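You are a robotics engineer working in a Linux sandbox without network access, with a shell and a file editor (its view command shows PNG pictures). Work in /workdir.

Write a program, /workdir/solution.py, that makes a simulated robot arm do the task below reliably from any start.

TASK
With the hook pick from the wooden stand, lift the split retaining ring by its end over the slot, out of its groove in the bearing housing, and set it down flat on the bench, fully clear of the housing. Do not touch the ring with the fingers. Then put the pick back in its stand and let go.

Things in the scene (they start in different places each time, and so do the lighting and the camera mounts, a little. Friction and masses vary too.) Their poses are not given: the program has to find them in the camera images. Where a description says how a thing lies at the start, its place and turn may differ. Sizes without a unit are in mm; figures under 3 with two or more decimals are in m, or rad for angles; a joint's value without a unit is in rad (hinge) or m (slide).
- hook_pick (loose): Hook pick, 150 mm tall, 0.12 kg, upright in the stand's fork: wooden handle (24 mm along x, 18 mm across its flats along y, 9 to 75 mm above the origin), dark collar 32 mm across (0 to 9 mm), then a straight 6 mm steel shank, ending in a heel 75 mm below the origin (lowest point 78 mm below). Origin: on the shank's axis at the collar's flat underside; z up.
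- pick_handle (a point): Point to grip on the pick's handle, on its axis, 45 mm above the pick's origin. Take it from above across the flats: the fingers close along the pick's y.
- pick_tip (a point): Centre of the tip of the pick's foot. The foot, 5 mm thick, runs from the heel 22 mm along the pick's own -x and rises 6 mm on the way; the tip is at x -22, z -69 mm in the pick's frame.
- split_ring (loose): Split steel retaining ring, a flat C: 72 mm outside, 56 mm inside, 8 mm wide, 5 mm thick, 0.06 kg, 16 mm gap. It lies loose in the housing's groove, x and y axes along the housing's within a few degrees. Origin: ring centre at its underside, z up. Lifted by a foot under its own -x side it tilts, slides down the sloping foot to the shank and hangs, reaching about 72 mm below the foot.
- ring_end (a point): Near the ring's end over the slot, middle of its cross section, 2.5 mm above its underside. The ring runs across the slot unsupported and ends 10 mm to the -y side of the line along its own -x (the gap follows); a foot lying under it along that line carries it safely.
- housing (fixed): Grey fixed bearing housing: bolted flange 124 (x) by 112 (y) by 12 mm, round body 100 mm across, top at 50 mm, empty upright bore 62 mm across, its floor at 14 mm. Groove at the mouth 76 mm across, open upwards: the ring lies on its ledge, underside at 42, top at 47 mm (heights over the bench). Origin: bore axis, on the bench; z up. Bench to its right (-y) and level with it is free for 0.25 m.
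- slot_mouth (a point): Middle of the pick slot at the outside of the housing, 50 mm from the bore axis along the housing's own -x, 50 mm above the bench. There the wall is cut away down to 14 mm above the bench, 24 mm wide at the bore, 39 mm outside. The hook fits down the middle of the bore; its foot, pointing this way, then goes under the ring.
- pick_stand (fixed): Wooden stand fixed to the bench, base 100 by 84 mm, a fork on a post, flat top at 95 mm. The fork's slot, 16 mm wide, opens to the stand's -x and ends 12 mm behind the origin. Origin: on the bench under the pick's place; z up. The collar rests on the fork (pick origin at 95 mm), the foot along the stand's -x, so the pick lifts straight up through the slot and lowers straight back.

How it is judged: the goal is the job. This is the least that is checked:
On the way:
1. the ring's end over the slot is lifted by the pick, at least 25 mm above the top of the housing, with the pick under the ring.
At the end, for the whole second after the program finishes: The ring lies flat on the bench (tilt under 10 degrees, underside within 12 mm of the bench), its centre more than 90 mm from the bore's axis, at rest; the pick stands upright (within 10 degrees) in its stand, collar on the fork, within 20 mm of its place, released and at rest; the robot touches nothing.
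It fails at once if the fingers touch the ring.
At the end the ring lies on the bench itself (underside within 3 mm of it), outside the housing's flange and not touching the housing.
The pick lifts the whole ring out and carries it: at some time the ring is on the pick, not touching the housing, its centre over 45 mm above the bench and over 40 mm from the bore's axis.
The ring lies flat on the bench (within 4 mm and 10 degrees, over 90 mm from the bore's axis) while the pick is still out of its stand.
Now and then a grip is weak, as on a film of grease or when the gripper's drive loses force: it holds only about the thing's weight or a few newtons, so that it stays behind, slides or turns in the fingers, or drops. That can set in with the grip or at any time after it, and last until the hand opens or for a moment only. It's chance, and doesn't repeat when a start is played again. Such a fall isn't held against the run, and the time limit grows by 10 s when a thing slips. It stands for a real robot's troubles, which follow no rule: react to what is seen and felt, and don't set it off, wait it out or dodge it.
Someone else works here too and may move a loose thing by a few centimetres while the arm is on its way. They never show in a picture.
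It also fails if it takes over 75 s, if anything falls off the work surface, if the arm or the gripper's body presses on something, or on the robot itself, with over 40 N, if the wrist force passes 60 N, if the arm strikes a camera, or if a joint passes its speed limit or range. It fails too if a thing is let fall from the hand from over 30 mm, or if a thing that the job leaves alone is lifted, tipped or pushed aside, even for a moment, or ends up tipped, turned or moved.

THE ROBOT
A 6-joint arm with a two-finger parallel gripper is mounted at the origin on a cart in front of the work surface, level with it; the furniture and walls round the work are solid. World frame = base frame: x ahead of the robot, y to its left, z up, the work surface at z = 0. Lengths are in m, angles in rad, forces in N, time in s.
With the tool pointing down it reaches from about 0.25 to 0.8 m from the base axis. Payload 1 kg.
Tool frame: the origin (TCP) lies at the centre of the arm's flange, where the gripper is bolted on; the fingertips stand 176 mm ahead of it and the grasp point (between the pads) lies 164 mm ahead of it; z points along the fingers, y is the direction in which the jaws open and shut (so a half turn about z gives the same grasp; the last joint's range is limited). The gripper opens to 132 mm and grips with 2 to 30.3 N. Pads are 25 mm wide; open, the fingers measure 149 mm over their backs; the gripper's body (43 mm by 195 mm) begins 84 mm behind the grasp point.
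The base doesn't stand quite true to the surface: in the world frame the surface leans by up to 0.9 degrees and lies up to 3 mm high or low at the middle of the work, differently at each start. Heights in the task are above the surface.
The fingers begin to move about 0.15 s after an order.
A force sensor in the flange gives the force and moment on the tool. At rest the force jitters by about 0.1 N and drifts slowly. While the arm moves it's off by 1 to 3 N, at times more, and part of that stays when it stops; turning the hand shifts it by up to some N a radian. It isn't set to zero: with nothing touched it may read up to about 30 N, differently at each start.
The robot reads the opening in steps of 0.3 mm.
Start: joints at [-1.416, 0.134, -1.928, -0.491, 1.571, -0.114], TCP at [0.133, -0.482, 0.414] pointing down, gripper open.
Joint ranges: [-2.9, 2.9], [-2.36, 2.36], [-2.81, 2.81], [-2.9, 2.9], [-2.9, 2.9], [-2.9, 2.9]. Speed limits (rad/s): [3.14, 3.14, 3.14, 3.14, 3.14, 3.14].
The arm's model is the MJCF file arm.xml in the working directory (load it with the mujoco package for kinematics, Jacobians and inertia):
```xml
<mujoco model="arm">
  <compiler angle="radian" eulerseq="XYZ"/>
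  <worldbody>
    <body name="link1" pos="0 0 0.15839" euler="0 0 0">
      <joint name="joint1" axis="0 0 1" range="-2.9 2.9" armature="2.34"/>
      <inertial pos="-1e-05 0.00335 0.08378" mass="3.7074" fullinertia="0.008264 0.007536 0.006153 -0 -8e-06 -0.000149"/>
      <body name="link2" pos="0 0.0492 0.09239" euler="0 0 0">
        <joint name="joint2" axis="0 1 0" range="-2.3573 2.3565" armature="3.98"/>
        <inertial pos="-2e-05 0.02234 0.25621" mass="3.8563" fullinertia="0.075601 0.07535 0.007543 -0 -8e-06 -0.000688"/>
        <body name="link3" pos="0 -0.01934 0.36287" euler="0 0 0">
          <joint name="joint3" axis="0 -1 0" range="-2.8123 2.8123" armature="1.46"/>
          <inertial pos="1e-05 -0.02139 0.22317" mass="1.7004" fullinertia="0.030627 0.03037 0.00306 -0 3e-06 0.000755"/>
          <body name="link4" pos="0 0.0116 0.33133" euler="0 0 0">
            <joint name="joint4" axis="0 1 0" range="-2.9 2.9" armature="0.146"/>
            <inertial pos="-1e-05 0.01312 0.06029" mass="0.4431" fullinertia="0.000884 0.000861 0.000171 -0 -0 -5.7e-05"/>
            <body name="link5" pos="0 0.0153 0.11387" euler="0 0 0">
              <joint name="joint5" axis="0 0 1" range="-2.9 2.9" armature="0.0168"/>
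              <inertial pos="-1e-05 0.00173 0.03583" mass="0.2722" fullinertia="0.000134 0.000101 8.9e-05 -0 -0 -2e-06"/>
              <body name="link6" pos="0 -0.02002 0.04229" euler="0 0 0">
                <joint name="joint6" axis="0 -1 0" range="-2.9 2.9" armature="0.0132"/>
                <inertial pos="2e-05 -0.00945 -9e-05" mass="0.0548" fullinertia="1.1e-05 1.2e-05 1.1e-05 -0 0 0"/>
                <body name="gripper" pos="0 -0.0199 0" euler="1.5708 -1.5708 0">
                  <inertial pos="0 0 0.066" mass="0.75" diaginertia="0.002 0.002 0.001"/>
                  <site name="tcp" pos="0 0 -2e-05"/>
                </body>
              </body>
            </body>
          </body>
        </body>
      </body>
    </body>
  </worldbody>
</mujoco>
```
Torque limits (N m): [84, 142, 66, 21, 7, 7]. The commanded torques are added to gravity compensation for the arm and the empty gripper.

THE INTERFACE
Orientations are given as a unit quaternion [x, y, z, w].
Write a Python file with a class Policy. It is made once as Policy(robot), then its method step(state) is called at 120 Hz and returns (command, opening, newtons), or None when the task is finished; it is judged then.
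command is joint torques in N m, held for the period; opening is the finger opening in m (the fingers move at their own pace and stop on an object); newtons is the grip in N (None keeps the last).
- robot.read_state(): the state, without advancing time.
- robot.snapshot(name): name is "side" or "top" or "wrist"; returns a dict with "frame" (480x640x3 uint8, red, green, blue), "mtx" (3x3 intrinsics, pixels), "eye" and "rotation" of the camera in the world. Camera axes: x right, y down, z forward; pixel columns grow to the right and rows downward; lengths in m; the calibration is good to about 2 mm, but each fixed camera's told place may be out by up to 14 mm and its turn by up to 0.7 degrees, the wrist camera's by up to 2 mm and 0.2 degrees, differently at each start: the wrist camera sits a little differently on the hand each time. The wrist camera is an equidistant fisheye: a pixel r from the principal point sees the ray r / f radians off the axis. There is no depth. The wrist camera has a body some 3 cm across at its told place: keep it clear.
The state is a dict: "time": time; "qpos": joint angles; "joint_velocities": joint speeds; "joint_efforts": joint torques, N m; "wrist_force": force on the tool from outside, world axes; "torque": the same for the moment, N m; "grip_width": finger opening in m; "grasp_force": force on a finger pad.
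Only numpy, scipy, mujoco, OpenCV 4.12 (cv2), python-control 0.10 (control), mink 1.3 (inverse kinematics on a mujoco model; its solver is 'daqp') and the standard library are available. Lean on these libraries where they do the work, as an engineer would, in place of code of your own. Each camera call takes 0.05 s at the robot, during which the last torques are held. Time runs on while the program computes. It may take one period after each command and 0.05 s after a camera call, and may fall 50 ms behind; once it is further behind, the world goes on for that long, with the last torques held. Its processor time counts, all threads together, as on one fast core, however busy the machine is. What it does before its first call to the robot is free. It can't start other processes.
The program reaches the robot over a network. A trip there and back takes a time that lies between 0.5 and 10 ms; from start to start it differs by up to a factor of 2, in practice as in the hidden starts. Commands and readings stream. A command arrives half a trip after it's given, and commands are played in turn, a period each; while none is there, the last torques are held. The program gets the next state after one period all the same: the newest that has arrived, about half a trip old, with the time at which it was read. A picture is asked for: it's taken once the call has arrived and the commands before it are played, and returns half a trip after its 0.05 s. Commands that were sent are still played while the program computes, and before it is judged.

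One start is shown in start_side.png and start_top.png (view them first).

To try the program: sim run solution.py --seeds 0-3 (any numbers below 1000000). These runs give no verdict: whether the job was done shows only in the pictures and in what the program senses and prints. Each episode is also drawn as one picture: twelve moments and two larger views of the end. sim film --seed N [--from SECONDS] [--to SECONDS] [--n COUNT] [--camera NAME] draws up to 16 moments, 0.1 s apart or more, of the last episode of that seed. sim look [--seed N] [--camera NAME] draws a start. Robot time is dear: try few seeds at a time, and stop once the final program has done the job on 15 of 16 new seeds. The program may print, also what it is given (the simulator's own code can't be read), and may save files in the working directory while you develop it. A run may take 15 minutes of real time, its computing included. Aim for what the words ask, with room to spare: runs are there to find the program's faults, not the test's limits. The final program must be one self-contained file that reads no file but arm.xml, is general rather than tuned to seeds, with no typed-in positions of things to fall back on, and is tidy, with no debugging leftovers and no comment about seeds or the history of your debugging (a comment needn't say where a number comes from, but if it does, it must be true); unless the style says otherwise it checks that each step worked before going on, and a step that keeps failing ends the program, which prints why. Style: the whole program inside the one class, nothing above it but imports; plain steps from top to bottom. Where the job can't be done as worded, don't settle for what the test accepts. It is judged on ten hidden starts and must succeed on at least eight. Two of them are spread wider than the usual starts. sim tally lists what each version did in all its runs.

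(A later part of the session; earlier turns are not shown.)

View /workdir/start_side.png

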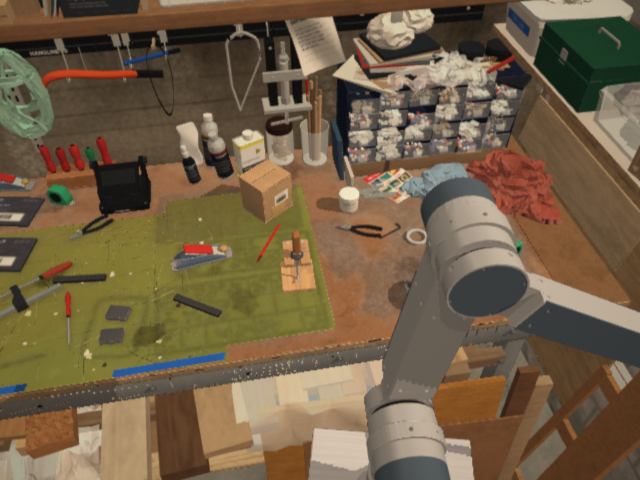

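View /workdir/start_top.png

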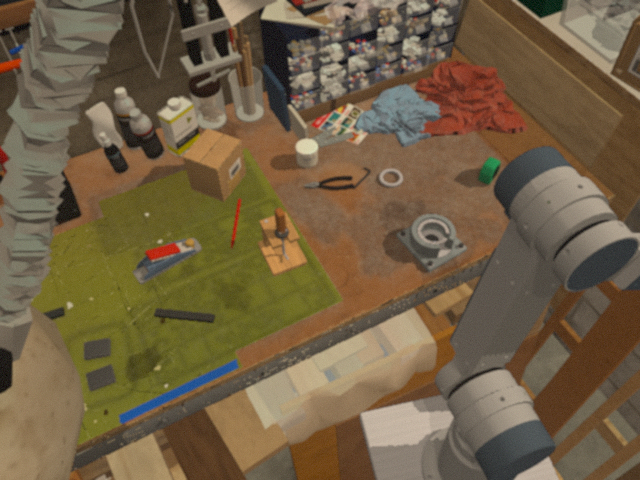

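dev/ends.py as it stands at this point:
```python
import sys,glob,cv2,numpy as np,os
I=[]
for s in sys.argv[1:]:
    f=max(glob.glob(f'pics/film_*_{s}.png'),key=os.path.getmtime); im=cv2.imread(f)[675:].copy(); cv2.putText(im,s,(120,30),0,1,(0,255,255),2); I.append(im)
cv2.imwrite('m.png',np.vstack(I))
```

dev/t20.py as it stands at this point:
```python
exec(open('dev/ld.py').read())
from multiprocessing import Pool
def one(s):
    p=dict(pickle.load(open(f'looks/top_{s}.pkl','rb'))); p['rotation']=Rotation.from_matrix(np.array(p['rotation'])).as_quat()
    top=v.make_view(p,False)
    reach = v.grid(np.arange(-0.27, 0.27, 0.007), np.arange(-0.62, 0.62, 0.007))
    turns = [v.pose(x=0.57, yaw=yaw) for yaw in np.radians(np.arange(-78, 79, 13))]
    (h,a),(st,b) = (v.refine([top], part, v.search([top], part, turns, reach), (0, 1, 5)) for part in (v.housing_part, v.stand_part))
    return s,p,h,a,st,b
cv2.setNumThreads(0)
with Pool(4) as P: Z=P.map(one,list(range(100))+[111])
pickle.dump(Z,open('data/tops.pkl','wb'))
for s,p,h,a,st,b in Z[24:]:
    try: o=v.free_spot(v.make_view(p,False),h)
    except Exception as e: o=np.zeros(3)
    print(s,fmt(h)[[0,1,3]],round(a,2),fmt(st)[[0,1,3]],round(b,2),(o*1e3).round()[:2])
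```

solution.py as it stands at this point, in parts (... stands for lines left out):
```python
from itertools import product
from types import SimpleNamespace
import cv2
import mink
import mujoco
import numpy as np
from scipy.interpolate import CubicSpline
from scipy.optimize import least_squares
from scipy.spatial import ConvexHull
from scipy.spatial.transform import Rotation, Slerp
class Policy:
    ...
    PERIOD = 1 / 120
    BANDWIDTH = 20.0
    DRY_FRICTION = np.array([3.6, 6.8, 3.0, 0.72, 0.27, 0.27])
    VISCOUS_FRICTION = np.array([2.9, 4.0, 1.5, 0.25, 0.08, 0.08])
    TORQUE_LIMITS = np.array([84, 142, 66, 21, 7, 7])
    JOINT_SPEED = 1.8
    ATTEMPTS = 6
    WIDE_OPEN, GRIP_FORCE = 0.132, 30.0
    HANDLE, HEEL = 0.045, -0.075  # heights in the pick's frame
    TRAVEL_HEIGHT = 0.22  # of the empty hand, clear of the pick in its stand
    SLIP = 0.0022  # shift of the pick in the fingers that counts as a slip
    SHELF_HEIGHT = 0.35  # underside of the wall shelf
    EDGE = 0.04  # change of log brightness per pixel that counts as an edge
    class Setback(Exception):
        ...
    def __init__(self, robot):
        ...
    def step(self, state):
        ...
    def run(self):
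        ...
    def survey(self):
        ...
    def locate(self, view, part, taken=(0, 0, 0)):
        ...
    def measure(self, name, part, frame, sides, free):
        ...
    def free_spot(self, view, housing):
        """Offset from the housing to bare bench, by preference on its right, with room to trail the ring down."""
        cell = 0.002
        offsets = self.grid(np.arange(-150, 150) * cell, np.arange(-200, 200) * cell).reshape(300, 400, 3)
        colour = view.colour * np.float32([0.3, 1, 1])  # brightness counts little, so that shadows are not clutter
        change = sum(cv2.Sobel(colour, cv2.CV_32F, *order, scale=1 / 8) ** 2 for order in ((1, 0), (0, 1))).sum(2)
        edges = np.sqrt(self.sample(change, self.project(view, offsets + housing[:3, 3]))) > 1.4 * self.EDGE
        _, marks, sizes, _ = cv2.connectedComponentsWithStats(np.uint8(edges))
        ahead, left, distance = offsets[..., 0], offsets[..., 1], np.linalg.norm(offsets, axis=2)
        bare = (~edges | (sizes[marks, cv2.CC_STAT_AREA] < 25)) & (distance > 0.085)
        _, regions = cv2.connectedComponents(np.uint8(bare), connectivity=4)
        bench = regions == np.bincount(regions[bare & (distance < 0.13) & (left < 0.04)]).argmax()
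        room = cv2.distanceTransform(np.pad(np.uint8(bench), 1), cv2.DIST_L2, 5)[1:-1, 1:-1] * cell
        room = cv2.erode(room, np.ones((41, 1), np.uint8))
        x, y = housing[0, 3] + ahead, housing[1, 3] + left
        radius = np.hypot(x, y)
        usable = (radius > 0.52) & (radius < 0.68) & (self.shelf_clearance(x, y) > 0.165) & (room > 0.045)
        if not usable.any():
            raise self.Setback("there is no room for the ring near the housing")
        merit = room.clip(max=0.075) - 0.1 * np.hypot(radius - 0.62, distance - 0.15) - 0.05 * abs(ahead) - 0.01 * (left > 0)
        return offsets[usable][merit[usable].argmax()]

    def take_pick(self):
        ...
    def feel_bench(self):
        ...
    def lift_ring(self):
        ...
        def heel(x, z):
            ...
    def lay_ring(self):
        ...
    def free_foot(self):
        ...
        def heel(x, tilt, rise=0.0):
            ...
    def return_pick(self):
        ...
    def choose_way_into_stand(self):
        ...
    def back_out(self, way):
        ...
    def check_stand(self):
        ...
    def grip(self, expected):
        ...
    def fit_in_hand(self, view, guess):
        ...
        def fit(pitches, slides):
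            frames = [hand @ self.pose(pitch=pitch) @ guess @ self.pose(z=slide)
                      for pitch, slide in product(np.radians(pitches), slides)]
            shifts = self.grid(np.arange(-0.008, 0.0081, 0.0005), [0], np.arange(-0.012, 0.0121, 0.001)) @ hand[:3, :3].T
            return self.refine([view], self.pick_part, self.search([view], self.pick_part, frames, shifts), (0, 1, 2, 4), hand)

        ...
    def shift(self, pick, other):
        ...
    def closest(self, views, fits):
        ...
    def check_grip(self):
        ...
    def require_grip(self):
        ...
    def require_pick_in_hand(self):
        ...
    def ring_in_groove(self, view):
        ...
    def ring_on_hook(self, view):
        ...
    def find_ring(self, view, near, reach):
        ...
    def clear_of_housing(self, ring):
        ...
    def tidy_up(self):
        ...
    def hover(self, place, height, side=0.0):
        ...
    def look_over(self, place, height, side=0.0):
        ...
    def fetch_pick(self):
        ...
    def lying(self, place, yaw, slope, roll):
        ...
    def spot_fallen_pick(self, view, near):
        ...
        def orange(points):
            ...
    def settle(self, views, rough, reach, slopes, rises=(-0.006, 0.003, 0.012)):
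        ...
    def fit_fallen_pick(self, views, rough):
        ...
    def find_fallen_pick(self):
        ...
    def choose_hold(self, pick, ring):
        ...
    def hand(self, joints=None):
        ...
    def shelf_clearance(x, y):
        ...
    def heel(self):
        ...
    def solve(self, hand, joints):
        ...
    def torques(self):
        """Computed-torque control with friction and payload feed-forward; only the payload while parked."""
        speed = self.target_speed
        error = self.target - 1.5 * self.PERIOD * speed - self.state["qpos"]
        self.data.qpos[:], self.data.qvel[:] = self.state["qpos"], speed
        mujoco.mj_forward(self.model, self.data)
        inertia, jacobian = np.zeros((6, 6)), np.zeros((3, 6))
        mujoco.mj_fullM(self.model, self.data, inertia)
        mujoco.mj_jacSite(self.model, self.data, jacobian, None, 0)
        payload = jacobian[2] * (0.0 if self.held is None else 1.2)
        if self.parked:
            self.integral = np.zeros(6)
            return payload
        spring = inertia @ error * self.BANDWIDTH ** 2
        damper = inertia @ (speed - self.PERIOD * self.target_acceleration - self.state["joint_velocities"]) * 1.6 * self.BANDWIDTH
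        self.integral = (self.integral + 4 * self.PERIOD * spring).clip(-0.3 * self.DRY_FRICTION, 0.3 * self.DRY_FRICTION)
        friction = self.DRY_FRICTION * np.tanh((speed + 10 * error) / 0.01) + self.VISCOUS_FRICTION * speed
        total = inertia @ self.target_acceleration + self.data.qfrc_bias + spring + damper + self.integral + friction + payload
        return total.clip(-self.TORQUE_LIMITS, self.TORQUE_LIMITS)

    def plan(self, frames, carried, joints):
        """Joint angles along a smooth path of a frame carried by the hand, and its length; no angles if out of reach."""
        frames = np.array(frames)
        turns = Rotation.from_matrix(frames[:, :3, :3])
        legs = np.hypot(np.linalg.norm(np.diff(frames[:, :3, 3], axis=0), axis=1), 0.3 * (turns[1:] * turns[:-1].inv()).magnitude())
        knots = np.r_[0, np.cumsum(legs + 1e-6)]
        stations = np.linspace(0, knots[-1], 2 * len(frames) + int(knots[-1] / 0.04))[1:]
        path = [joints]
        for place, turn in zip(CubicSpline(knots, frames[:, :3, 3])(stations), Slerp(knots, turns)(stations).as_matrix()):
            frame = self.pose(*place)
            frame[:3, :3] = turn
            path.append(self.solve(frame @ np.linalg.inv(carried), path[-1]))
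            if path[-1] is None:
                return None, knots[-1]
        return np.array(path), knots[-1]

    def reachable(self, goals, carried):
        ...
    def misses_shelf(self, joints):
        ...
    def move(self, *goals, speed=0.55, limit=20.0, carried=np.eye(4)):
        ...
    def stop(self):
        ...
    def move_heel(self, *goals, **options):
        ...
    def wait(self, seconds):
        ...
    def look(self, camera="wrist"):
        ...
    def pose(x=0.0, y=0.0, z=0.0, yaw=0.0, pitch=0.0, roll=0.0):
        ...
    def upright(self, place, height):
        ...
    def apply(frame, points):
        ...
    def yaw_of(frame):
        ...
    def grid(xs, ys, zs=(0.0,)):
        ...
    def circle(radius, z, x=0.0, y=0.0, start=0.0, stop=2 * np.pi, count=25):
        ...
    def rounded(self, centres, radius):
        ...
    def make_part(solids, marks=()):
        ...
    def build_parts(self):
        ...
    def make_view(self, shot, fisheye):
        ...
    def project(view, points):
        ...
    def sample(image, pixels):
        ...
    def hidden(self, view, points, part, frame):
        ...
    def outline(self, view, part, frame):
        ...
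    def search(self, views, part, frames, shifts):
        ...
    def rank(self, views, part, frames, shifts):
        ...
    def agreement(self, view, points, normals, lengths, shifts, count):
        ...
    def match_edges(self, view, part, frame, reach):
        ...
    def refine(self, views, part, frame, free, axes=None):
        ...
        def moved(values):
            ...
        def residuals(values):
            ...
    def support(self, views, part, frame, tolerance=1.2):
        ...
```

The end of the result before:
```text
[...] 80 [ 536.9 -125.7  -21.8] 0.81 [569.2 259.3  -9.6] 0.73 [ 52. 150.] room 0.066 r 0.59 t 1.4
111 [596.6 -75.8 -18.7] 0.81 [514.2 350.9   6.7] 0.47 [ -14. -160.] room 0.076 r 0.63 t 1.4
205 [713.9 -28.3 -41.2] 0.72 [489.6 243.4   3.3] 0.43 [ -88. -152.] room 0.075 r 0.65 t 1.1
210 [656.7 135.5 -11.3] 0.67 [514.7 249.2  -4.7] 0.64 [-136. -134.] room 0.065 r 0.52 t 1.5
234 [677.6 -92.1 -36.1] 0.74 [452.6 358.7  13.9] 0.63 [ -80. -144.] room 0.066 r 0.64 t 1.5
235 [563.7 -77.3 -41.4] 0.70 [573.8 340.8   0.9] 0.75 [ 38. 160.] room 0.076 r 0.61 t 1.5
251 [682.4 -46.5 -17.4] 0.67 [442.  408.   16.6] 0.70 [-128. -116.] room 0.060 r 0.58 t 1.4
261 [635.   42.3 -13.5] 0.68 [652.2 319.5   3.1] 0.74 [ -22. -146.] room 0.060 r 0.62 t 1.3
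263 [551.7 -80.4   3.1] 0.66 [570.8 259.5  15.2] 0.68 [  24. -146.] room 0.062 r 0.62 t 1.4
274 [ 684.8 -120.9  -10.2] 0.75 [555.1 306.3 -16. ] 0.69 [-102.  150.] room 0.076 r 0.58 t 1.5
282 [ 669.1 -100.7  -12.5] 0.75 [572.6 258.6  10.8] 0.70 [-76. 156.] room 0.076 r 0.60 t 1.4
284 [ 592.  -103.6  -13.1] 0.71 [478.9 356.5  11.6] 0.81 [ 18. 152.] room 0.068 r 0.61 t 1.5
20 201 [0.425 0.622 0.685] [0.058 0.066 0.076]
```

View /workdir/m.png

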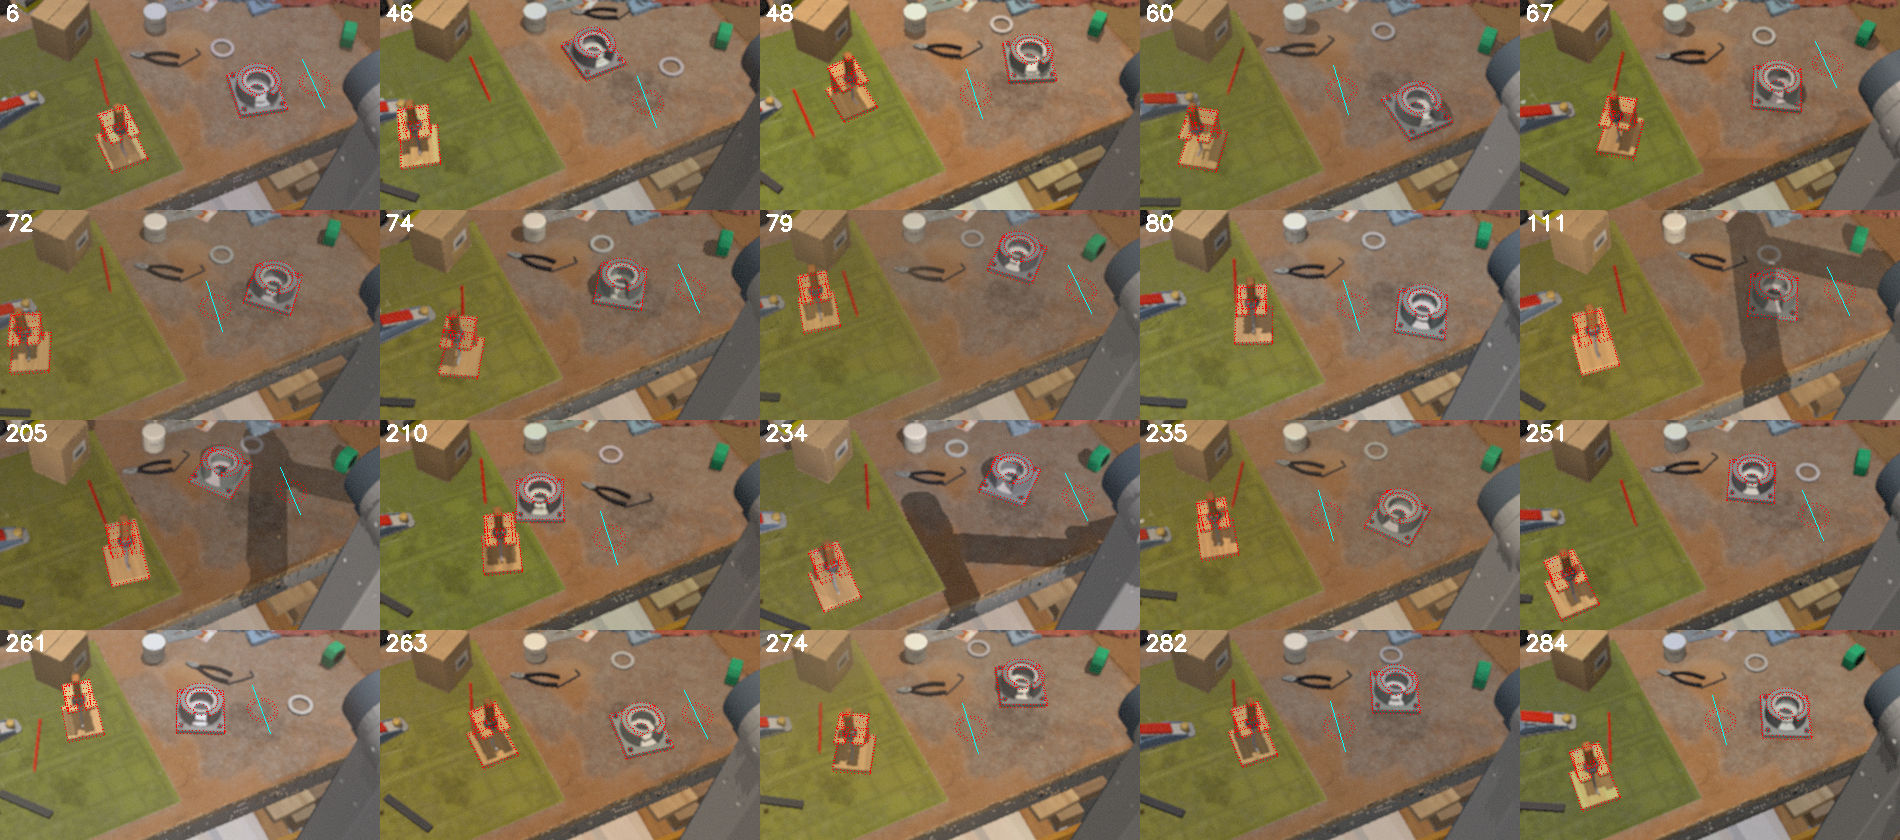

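```bash
cd /workdir && cat > dev/t24.py <<'P'
exec(open('dev/ld.py').read())
import inspect,textwrap
src=textwrap.dedent(inspect.getsource(Policy.free_spot)).replace("return offsets[usable][merit[usable].argmax()]","return offsets[usable][merit[usable].argmax()],offsets,bench"); exec(src); O=[]
for s in (210,261,111,205,234,23,20,79,54,9,47,86):
    p=dict(pickle.load(open(f'looks/top_{s}.pkl','rb'))); p['rotation']=Rotation.from_matrix(np.array(p['rotation'])).as_quat()
    top=v.make_view(p,False); h=v.locate(top,v.housing_part); o,off,b=free_spot(v,top,h)
    im=v.sample(p['frame'],v.project(top,off+h[:3,3]))[...,::-1].copy(); im=np.uint8(255*(im/255)**.8); im[~b]=im[~b]*np.array([.6,.6,1])+(0,0,0)
    c=(int(o[1]/.002)+200,int(o[0]/.002)+150); cv2.circle(im,c,18,(255,255,0)); cv2.line(im,(c[0],c[1]-35),(c[0],c[1]+40),(255,255,0)); im=im[::-1,::-1].copy(); cv2.putText(im,str(s),(5,20),0,.7,(255,255,255),2); O.append(im)
tile(O,4,'m2.png')
P
python dev/t24.py; sim run solution.py --seeds 111; sim run solution.py --seeds 48;  sim run solution.py --seeds 205;  sim run solution.py --seeds 210; python dev/ends.py 111 48 205 210; sim tally | tail -1
```

View /workdir/m2.png

View /workdir/m.png

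```text
seed 111: ran (35.78 s, 1.18 s of it while the program computed)
  peaks (forces smoothed over 0.04 s; joint_speed as a share of its limit): {'wrist_N': 3.9, 'joint_speed': 0.52}
  printed:
    Done: the ring lies on the bench and the pick is in its stand
seed 111 drawn, picture: /workdir/pics/film_38_111.png
1 run
seed 48: ran (34.35 s, 1.12 s of it while the program computed)
  peaks (forces smoothed over 0.04 s; joint_speed as a share of its limit): {'wrist_N': 3.53, 'joint_speed': 0.52}
  printed:
    Done: the ring lies on the bench and the pick is in its stand
seed 48 drawn, picture: /workdir/pics/film_39_48.png
1 run
seed 205: ran (36.23 s, 1.57 s of it while the program computed)
  peaks (forces smoothed over 0.04 s; joint_speed as a share of its limit): {'wrist_N': 3.54, 'joint_speed': 0.55}
  printed:
    Done: the ring lies on the bench and the pick is in its stand
seed 205 drawn, picture: /workdir/pics/film_40_205.png
1 run
seed 210: ran (34.84 s, 1.27 s of it while the program computed)
  peaks (forces smoothed over 0.04 s; joint_speed as a share of its limit): {'wrist_N': 3.92, 'joint_speed': 0.48}
  printed:
    Done: the ring lies on the bench and the pick is in its stand
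seed 210 drawn, picture: /workdir/pics/film_41_210.png
1 run
version 24, solution.py as it stands: 4 runs, on seeds 48,111,205,210; peak wrist force 4 N, highest fall 1 mm, largest shift of a thing to be left alone 0 mm
```

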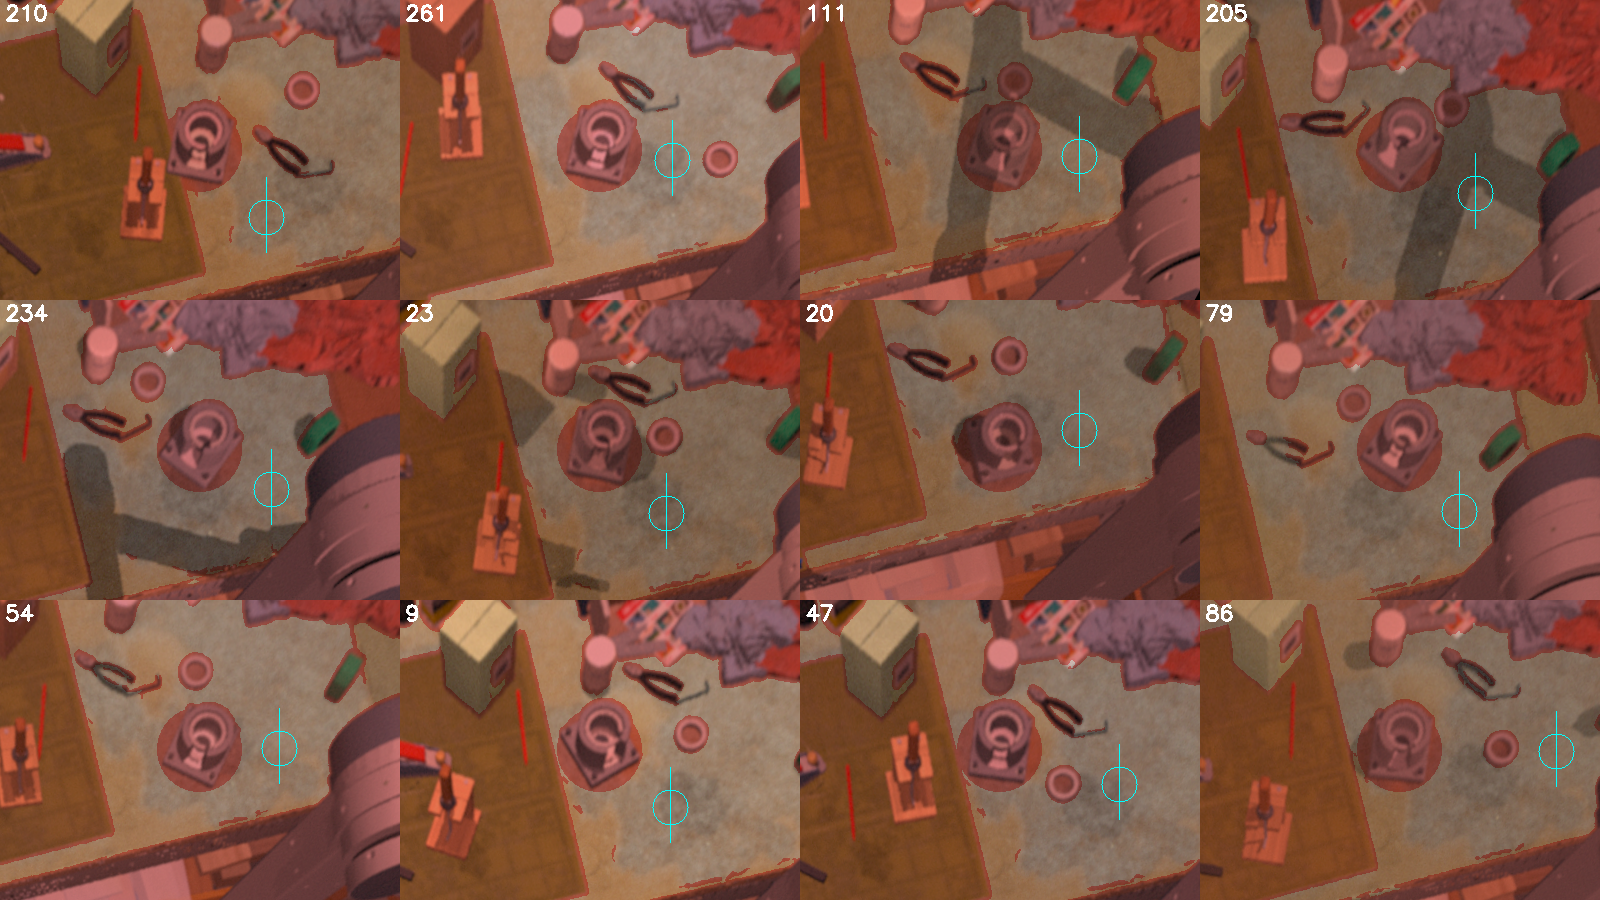

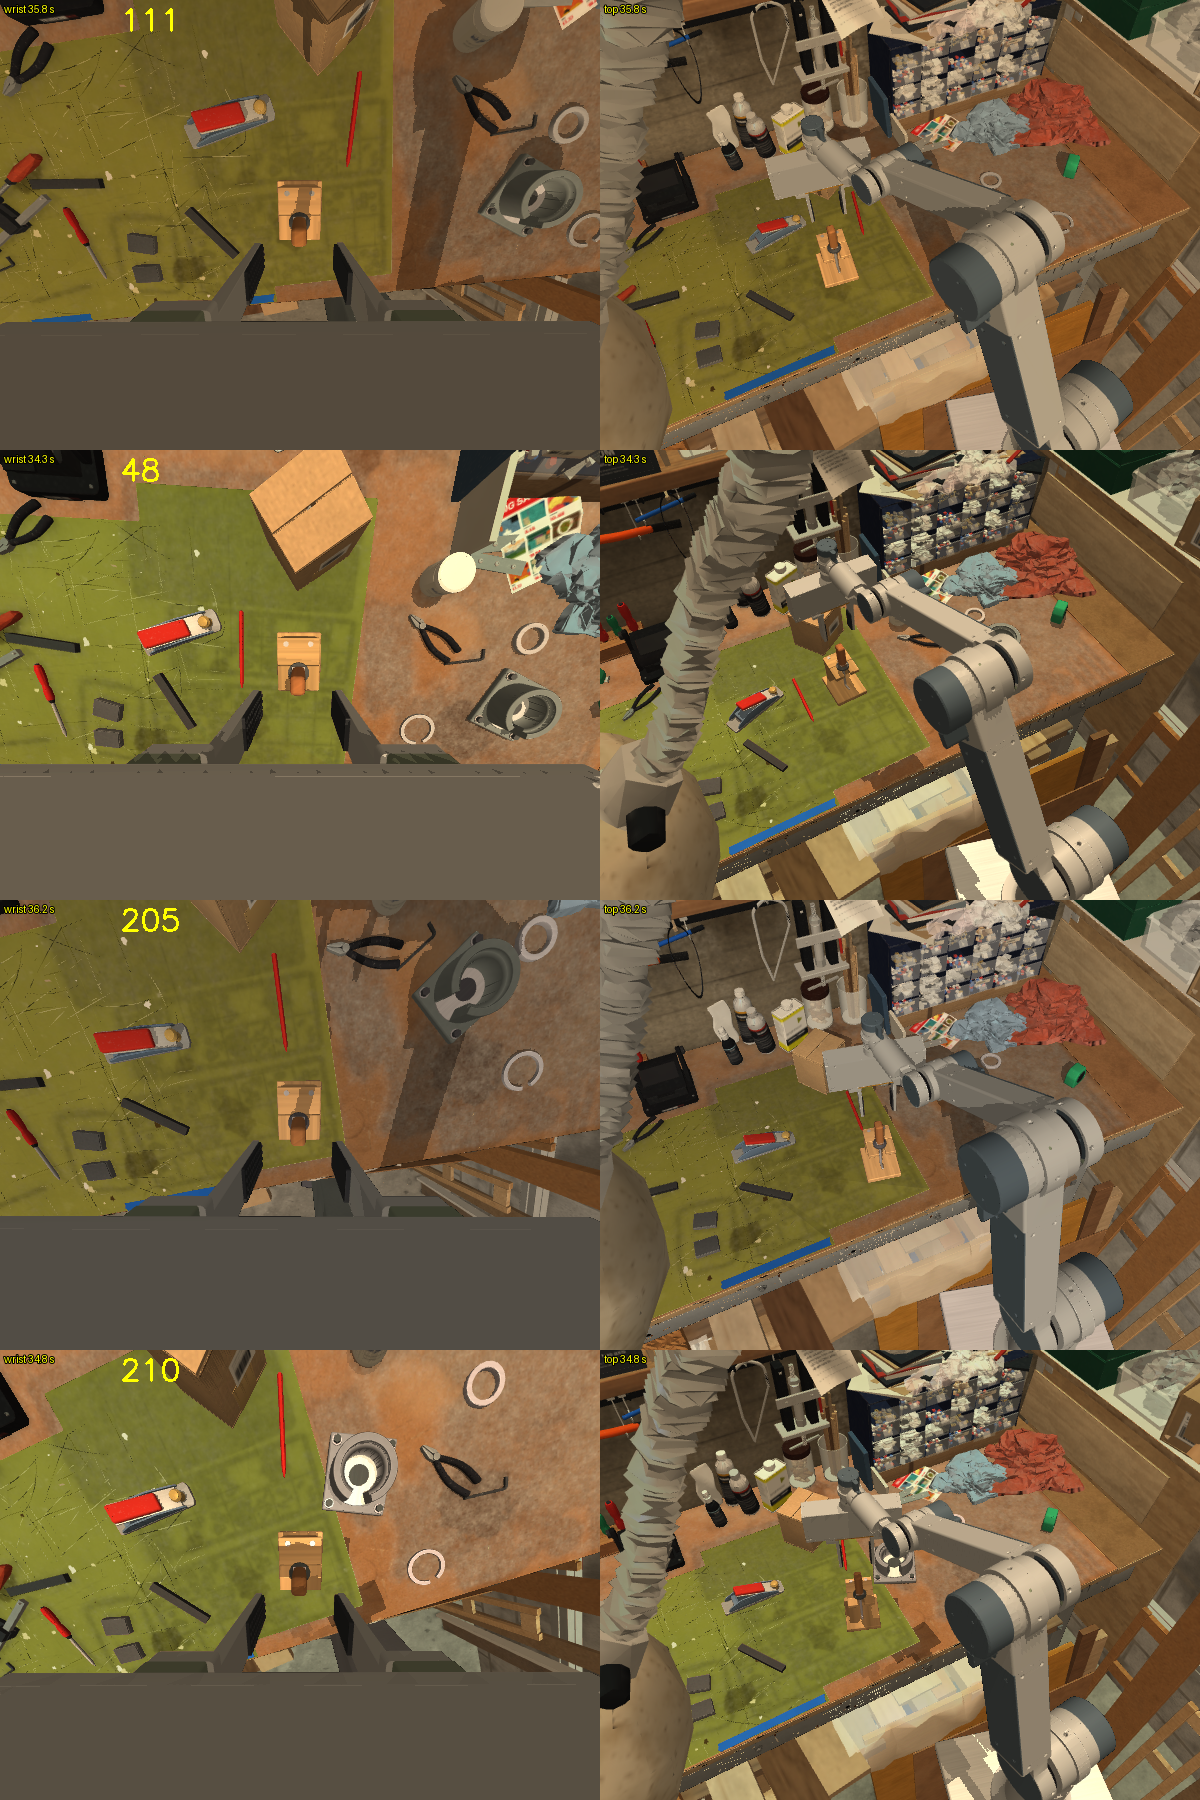

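```bash
cd /workdir && python - <<'P'
exec(open('dev/edit.py').read())
rep("""        edges = np.sqrt(self.sample(change, self.project(view, offsets + housing[:3, 3]))) > 1.4 * self.EDGE
""","""        thin_and_dark = cv2.morphologyEx(view.colour[..., 0], cv2.MORPH_BLACKHAT, np.ones((7, 7), np.uint8))
        clutter = np.maximum(np.sqrt(change), 0.45 * thin_and_dark)
        edges = self.sample(clutter, self.project(view, offsets + housing[:3, 3])) > 1.4 * self.EDGE
""")
save()
P
python dev/t24.py; OMP_NUM_THREADS=1 OPENBLAS_NUM_THREADS=1 python dev/t22.py "list(range(100))+[111]+list(range(200,300))"
```

View /workdir/m.png

```bash
cd /workdir && python dev/t24.py
```

View /workdir/m2.png

```text
6 [579.5 -78.7  -0.9] 0.70 [478.5 253.4  13.5] 0.68 [   0. -142.] room 0.058 r 0.62 t 1.1
21 [654.6  76.    2.5] 0.67 [530.  371.   10.4] 0.78 [ -36. -140.] room 0.056 r 0.62 t 1.0
42 [690.7  94.5  -0.9] 0.74 [558.1 368.9  16.9] 0.61 [-170.  -92.] room 0.074 r 0.52 t 1.0
46 [712.5  -8.2  15.5] 0.71 [515.3 429.7  -1.7] 0.76 [-168.  -86.] room 0.069 r 0.55 t 1.0
48 [ 664.6 -135.7   -9. ] 0.77 [624.6 299.7  18.2] 0.69 [-72. 152.] room 0.071 r 0.59 t 1.0
60 [ 519.4 -107.1   13.7] 0.67 [501.3 382.3 -20.8] 0.71 [ 92. 152.] room 0.075 r 0.61 t 1.0
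67 [589.6 -82.7 -17.2] 0.70 [516.1 299.1 -21.4] 0.72 [  50. -142.] room 0.058 r 0.68 t 0.9
72 [ 610.7 -129.2  -31.6] 0.68 [528.6 449.2  -7.4] 0.71 [-26. 148.] room 0.064 r 0.59 t 0.9
74 [633.4 -55.8 -23.2] 0.69 [498.3 340.9 -16.9] 0.66 [ -38. -160.] room 0.076 r 0.63 t 0.9
79 [ 710.8 -120.4  -34.1] 0.75 [628.6 376.3   2.2] 0.61 [-124. -120.] room 0.062 r 0.63 t 1.0
80 [ 536.9 -125.7  -21.8] 0.81 [569.2 259.3  -9.6] 0.73 [ 52. 150.] room 0.066 r 0.59 t 1.0
111 [596.6 -75.8 -18.7] 0.81 [514.2 350.9   6.7] 0.47 [ -14. -160.] room 0.076 r 0.63 t 0.9
205 [713.9 -28.3 -41.2] 0.72 [489.6 243.4   3.3] 0.43 [ -88. -152.] room 0.075 r 0.65 t 1.1
210 [656.7 135.5 -11.3] 0.67 [514.7 249.2  -4.7] 0.64 [-136. -134.] room 0.066 r 0.52 t 1.0
234 [677.6 -92.1 -36.1] 0.74 [452.6 358.7  13.9] 0.63 [ -80. -144.] room 0.066 r 0.64 t 1.1
235 [563.7 -77.3 -41.4] 0.70 [573.8 340.8   0.9] 0.75 [ 38. 160.] room 0.076 r 0.61 t 1.0
251 [682.4 -46.5 -17.4] 0.67 [442.  408.   16.6] 0.70 [-128. -116.] room 0.060 r 0.58 t 1.0
261 [635.   42.3 -13.5] 0.68 [652.2 319.5   3.1] 0.74 [ -22. -146.] room 0.062 r 0.62 t 1.0
263 [551.7 -80.4   3.1] 0.66 [570.8 259.5  15.2] 0.68 [  24. -146.] room 0.062 r 0.62 t 1.0
274 [ 684.8 -120.9  -10.2] 0.75 [555.1 306.3 -16. ] 0.69 [-102.  150.] room 0.076 r 0.58 t 0.9
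282 [ 669.1 -100.7  -12.5] 0.75 [572.6 258.6  10.8] 0.70 [-102. -138.] room 0.066 r 0.62 t 0.9
284 [ 592.  -103.6  -13.1] 0.71 [478.9 356.5  11.6] 0.81 [ 18. 152.] room 0.068 r 0.61 t 1.1
22 201 [0.425 0.622 0.685] [0.056 0.066 0.076]
```

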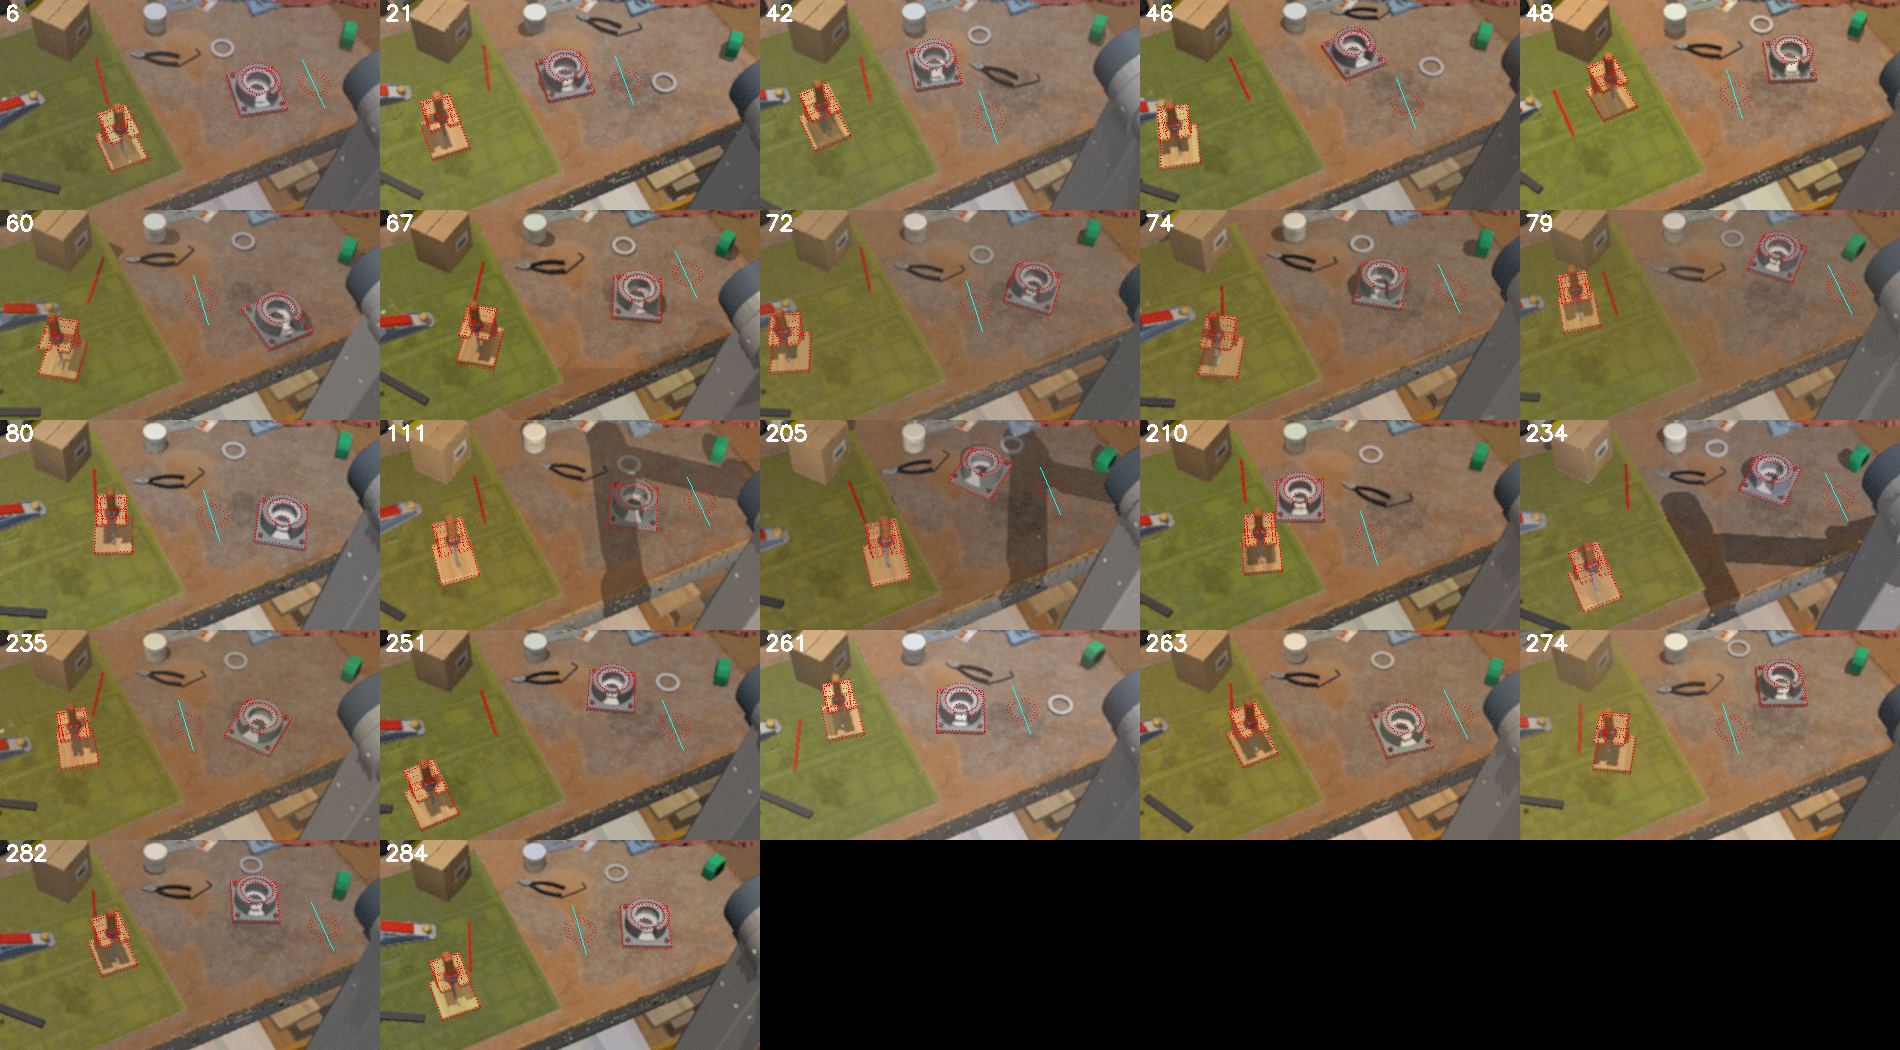

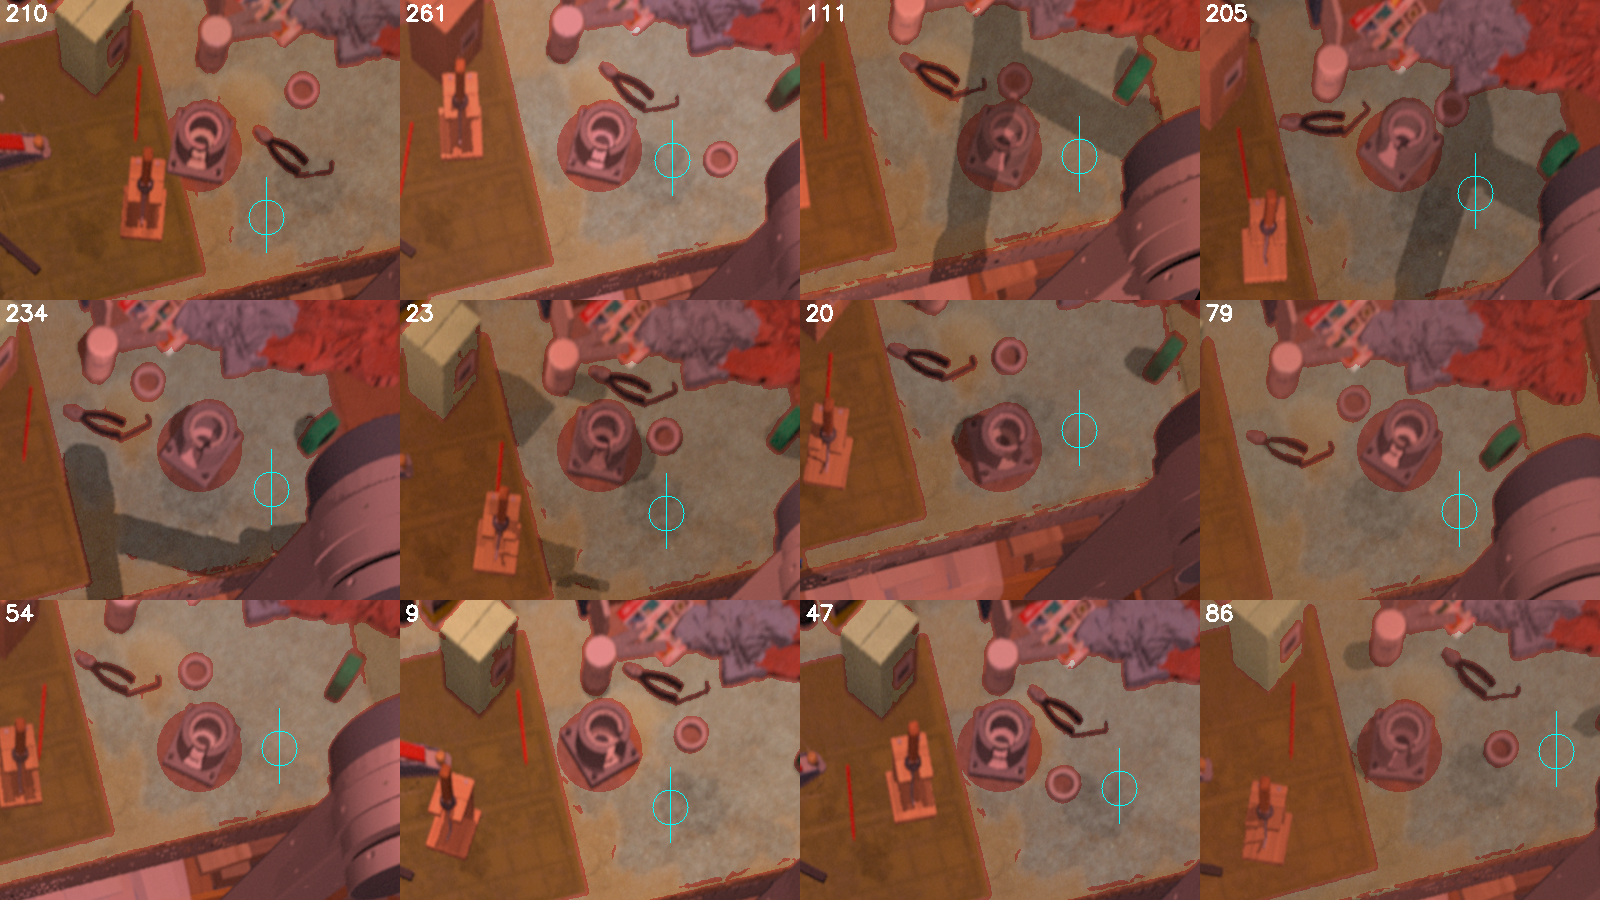

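```bash
cd /workdir && python - <<'P'
exec(open('dev/edit.py').read())
rep("""            return self.refine([view], self.pick_part, self.search([view], self.pick_part, frames, shifts), (0, 1, 2, 4), hand)
""","""            rough = self.search([view], self.pick_part, frames, shifts)
            return self.refine([view], self.pick_part, rough, (0, 1, 2, 4), hand)
""")
rep("""        damper = inertia @ (speed - self.PERIOD * self.target_acceleration - self.state["joint_velocities"]) * 1.6 * self.BANDWIDTH
""","""        speed_error = speed - self.PERIOD * self.target_acceleration - self.state["joint_velocities"]
        damper = inertia @ speed_error * 1.6 * self.BANDWIDTH
""")
rep("""        total = inertia @ self.target_acceleration + self.data.qfrc_bias + spring + damper + self.integral + friction + payload
        return total.clip(""","""        forward = inertia @ self.target_acceleration + self.data.qfrc_bias + friction + payload
        return (forward + spring + damper + self.integral).clip(""")
rep("""        legs = np.hypot(np.linalg.norm(np.diff(frames[:, :3, 3], axis=0), axis=1), 0.3 * (turns[1:] * turns[:-1].inv()).magnitude())
""","""        angles = (turns[1:] * turns[:-1].inv()).magnitude()
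        legs = np.hypot(np.linalg.norm(np.diff(frames[:, :3, 3], axis=0), axis=1), 0.3 * angles)
""")
save()
P
cat > dev/t25.py <<'P'
exec(open('dev/ld.py').read())
from multiprocessing import Pool
class R:
    def read_state(s): return dict(qpos=np.array([-1.416, 0.134, -1.928, -0.491, 1.571, -0.114]),wrist_force=np.zeros(3))
def one(i):
    p=Policy(R()); r=np.random.default_rng(i)
    H=p.pose(r.uniform(.44,.77),r.uniform(-.19,.17),0,np.radians(r.uniform(-62,45))); S=p.pose(r.uniform(.36,.7),r.uniform(.2,.5),0,np.radians(r.uniform(-35,35)))
    if np.hypot(*S[:2,3])>.79: return
    G=[]
    for f,sides in((H,(.1,-.06)),(S,(-.1,0))):
        for sd in sides:
            pl=p.apply(p.upright(f[:2,3],.22),(-.035,sd,0)); pl[1]+=max(0,.17-p.shelf_clearance(*pl[:2])); G.append(('view',p.pose(*pl,p.yaw_of(f))))
    G+=[('grip',S@p.pose(z=.14)),('up',S@p.pose(z=.243))]
    h=H@p.pose(yaw=np.radians(-9)); G+=[('over',h@p.pose(.008,0,.205)),('in',h@p.pose(.008,0,.146)),('lift',h@p.pose(-.022,0,.255))]
    q=p.target
    for k,(n,g) in enumerate(G):
        path,_=p.plan([p.hand(q),g],np.eye(4),q)
        if path is None: return n,fmt(H)[[0,1,3]],fmt(S)[[0,1,3]]
        if k and not all(p.misses_shelf(j) for j in path): return 'shelf '+n,fmt(H)[[0,1,3]]
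        q=path[-1]
    return 'ok'
with Pool(4) as P: Z=[z for z in P.map(one,range(400)) if z]
print(len(Z),sum(z=='ok' for z in Z)); [print(z) for z in Z if z!='ok']
P
python dev/t25.py; awk 'length>125{print FNR": "length}' solution.py; sed -n 90,160p solution.py
```

```text
380 380
        raise self.Setback(f"{self.ATTEMPTS} attempts have failed")

    def survey(self):
        """Find housing and stand in the top camera, choose a place for the ring, then measure both from close by."""
        top = yield from self.look("top")
        housing = self.locate(top, self.housing_part)
        stand = self.locate(top, self.stand_part, taken=housing[:3, 3])
        offset = self.free_spot(top, housing)
        self.housing = yield from self.measure("housing", self.housing_part, housing, (0.1, -0.06), (0, 1, 2, 5))
        stand = yield from self.measure("stand", self.stand_part, stand, (-0.1, 0.0), range(6))
        self.seat = self.pose(*self.apply(stand, (0, 0, 0.095)), self.yaw_of(stand))
        self.stand = self.seat @ self.pose(z=-0.095)
        self.spot = self.pose(*self.housing[:3, 3] + offset)

    def locate(self, view, part, taken=(0, 0, 0)):
        """Rough frame of a fixed part away from a taken place; searched in strips, as its outline varies with place."""
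        shifts = self.grid(np.arange(-0.27, 0.27, 0.007), np.arange(-0.14, 0.14, 0.007))
        fits = []
        for middle in self.grid([0.57], (-0.39, -0.13, 0.13, 0.39)):
            turns = [self.pose(*middle, yaw) for yaw in np.radians(np.arange(-78, 79, 13))]
            free = shifts[np.linalg.norm(middle + shifts - taken, axis=1) > 0.1]
            fits += [self.refine([view], part, frame, (0, 1, 5))[0] for frame in self.rank([view], part, turns, free)[:2]]
        return self.search([view], part, fits, np.zeros((1, 3)))

    def measure(self, name, part, frame, sides, free):
        """Fit a fixed part in two wrist pictures taken from above it."""
        views = []
        for side in sides:
            place = self.apply(self.upright(frame[:2, 3], self.TRAVEL_HEIGHT), (-0.035, side, 0))
            place[1] += max(0.0, 0.17 - self.shelf_clearance(*place[:2]))
            yield from self.move(self.pose(*place, self.yaw_of(frame)))
            views.append((yield from self.look()))
            if len(views) == 1:
                turns = [frame @ self.pose(yaw=yaw) for yaw in np.radians(np.arange(-12, 13, 4))]
                near = np.arange(-0.045, 0.046, 0.002)
                frame, _ = self.refine(views, part, self.search(views, part, turns, self.grid(near, near)), (0, 1, 2, 5))
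        frame, support = self.refine(views, part, frame, free)
        if support < 0.4:
            raise self.Setback(f"the {name} was not recognised")
        return frame

    def free_spot(self, view, housing):
        """Offset from the housing to bare bench, by preference on its right, with room to trail the ring down."""
        cell = 0.002
        offsets = self.grid(np.arange(-150, 150) * cell, np.arange(-200, 200) * cell).reshape(300, 400, 3)
        colour = view.colour * np.float32([0.3, 1, 1])  # brightness counts little, so that shadows are not clutter
        change = sum(cv2.Sobel(colour, cv2.CV_32F, *order, scale=1 / 8) ** 2 for order in ((1, 0), (0, 1))).sum(2)
        thin_and_dark = cv2.morphologyEx(view.colour[..., 0], cv2.MORPH_BLACKHAT, np.ones((7, 7), np.uint8))
        clutter = np.maximum(np.sqrt(change), 0.45 * thin_and_dark)
        edges = self.sample(clutter, self.project(view, offsets + housing[:3, 3])) > 1.4 * self.EDGE
        _, marks, sizes, _ = cv2.connectedComponentsWithStats(np.uint8(edges))
        ahead, left, distance = offsets[..., 0], offsets[..., 1], np.linalg.norm(offsets, axis=2)
        bare = (~edges | (sizes[marks, cv2.CC_STAT_AREA] < 25)) & (distance > 0.085)
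        _, regions = cv2.connectedComponents(np.uint8(bare), connectivity=4)
        bench = regions == np.bincount(regions[bare & (distance < 0.13) & (left < 0.04)]).argmax()
        room = cv2.distanceTransform(np.pad(np.uint8(bench), 1), cv2.DIST_L2, 5)[1:-1, 1:-1] * cell
        room = cv2.erode(room, np.ones((41, 1), np.uint8))
        x, y = housing[0, 3] + ahead, housing[1, 3] + left
        radius = np.hypot(x, y)
        usable = (radius > 0.52) & (radius < 0.68) & (self.shelf_clearance(x, y) > 0.165) & (room > 0.045)
        if not usable.any():
            raise self.Setback("there is no room for the ring near the housing")
        merit = room.clip(max=0.075) - 0.1 * np.hypot(radius - 0.62, distance - 0.15) - 0.05 * abs(ahead) - 0.01 * (left > 0)
        return offsets[usable][merit[usable].argmax()]

    def take_pick(self):
        """Grip the handle and lift the pick out of its stand."""
        if np.linalg.norm(self.hand()[:2, 3] - self.seat[:2, 3]) > 0.05:
            yield from self.move(self.seat @ self.pose(z=0.13))
        self.opening = 0.07
        for _ in range(2):  # the second look, from the gripping place, shows if the pick has been moved meanwhile
```

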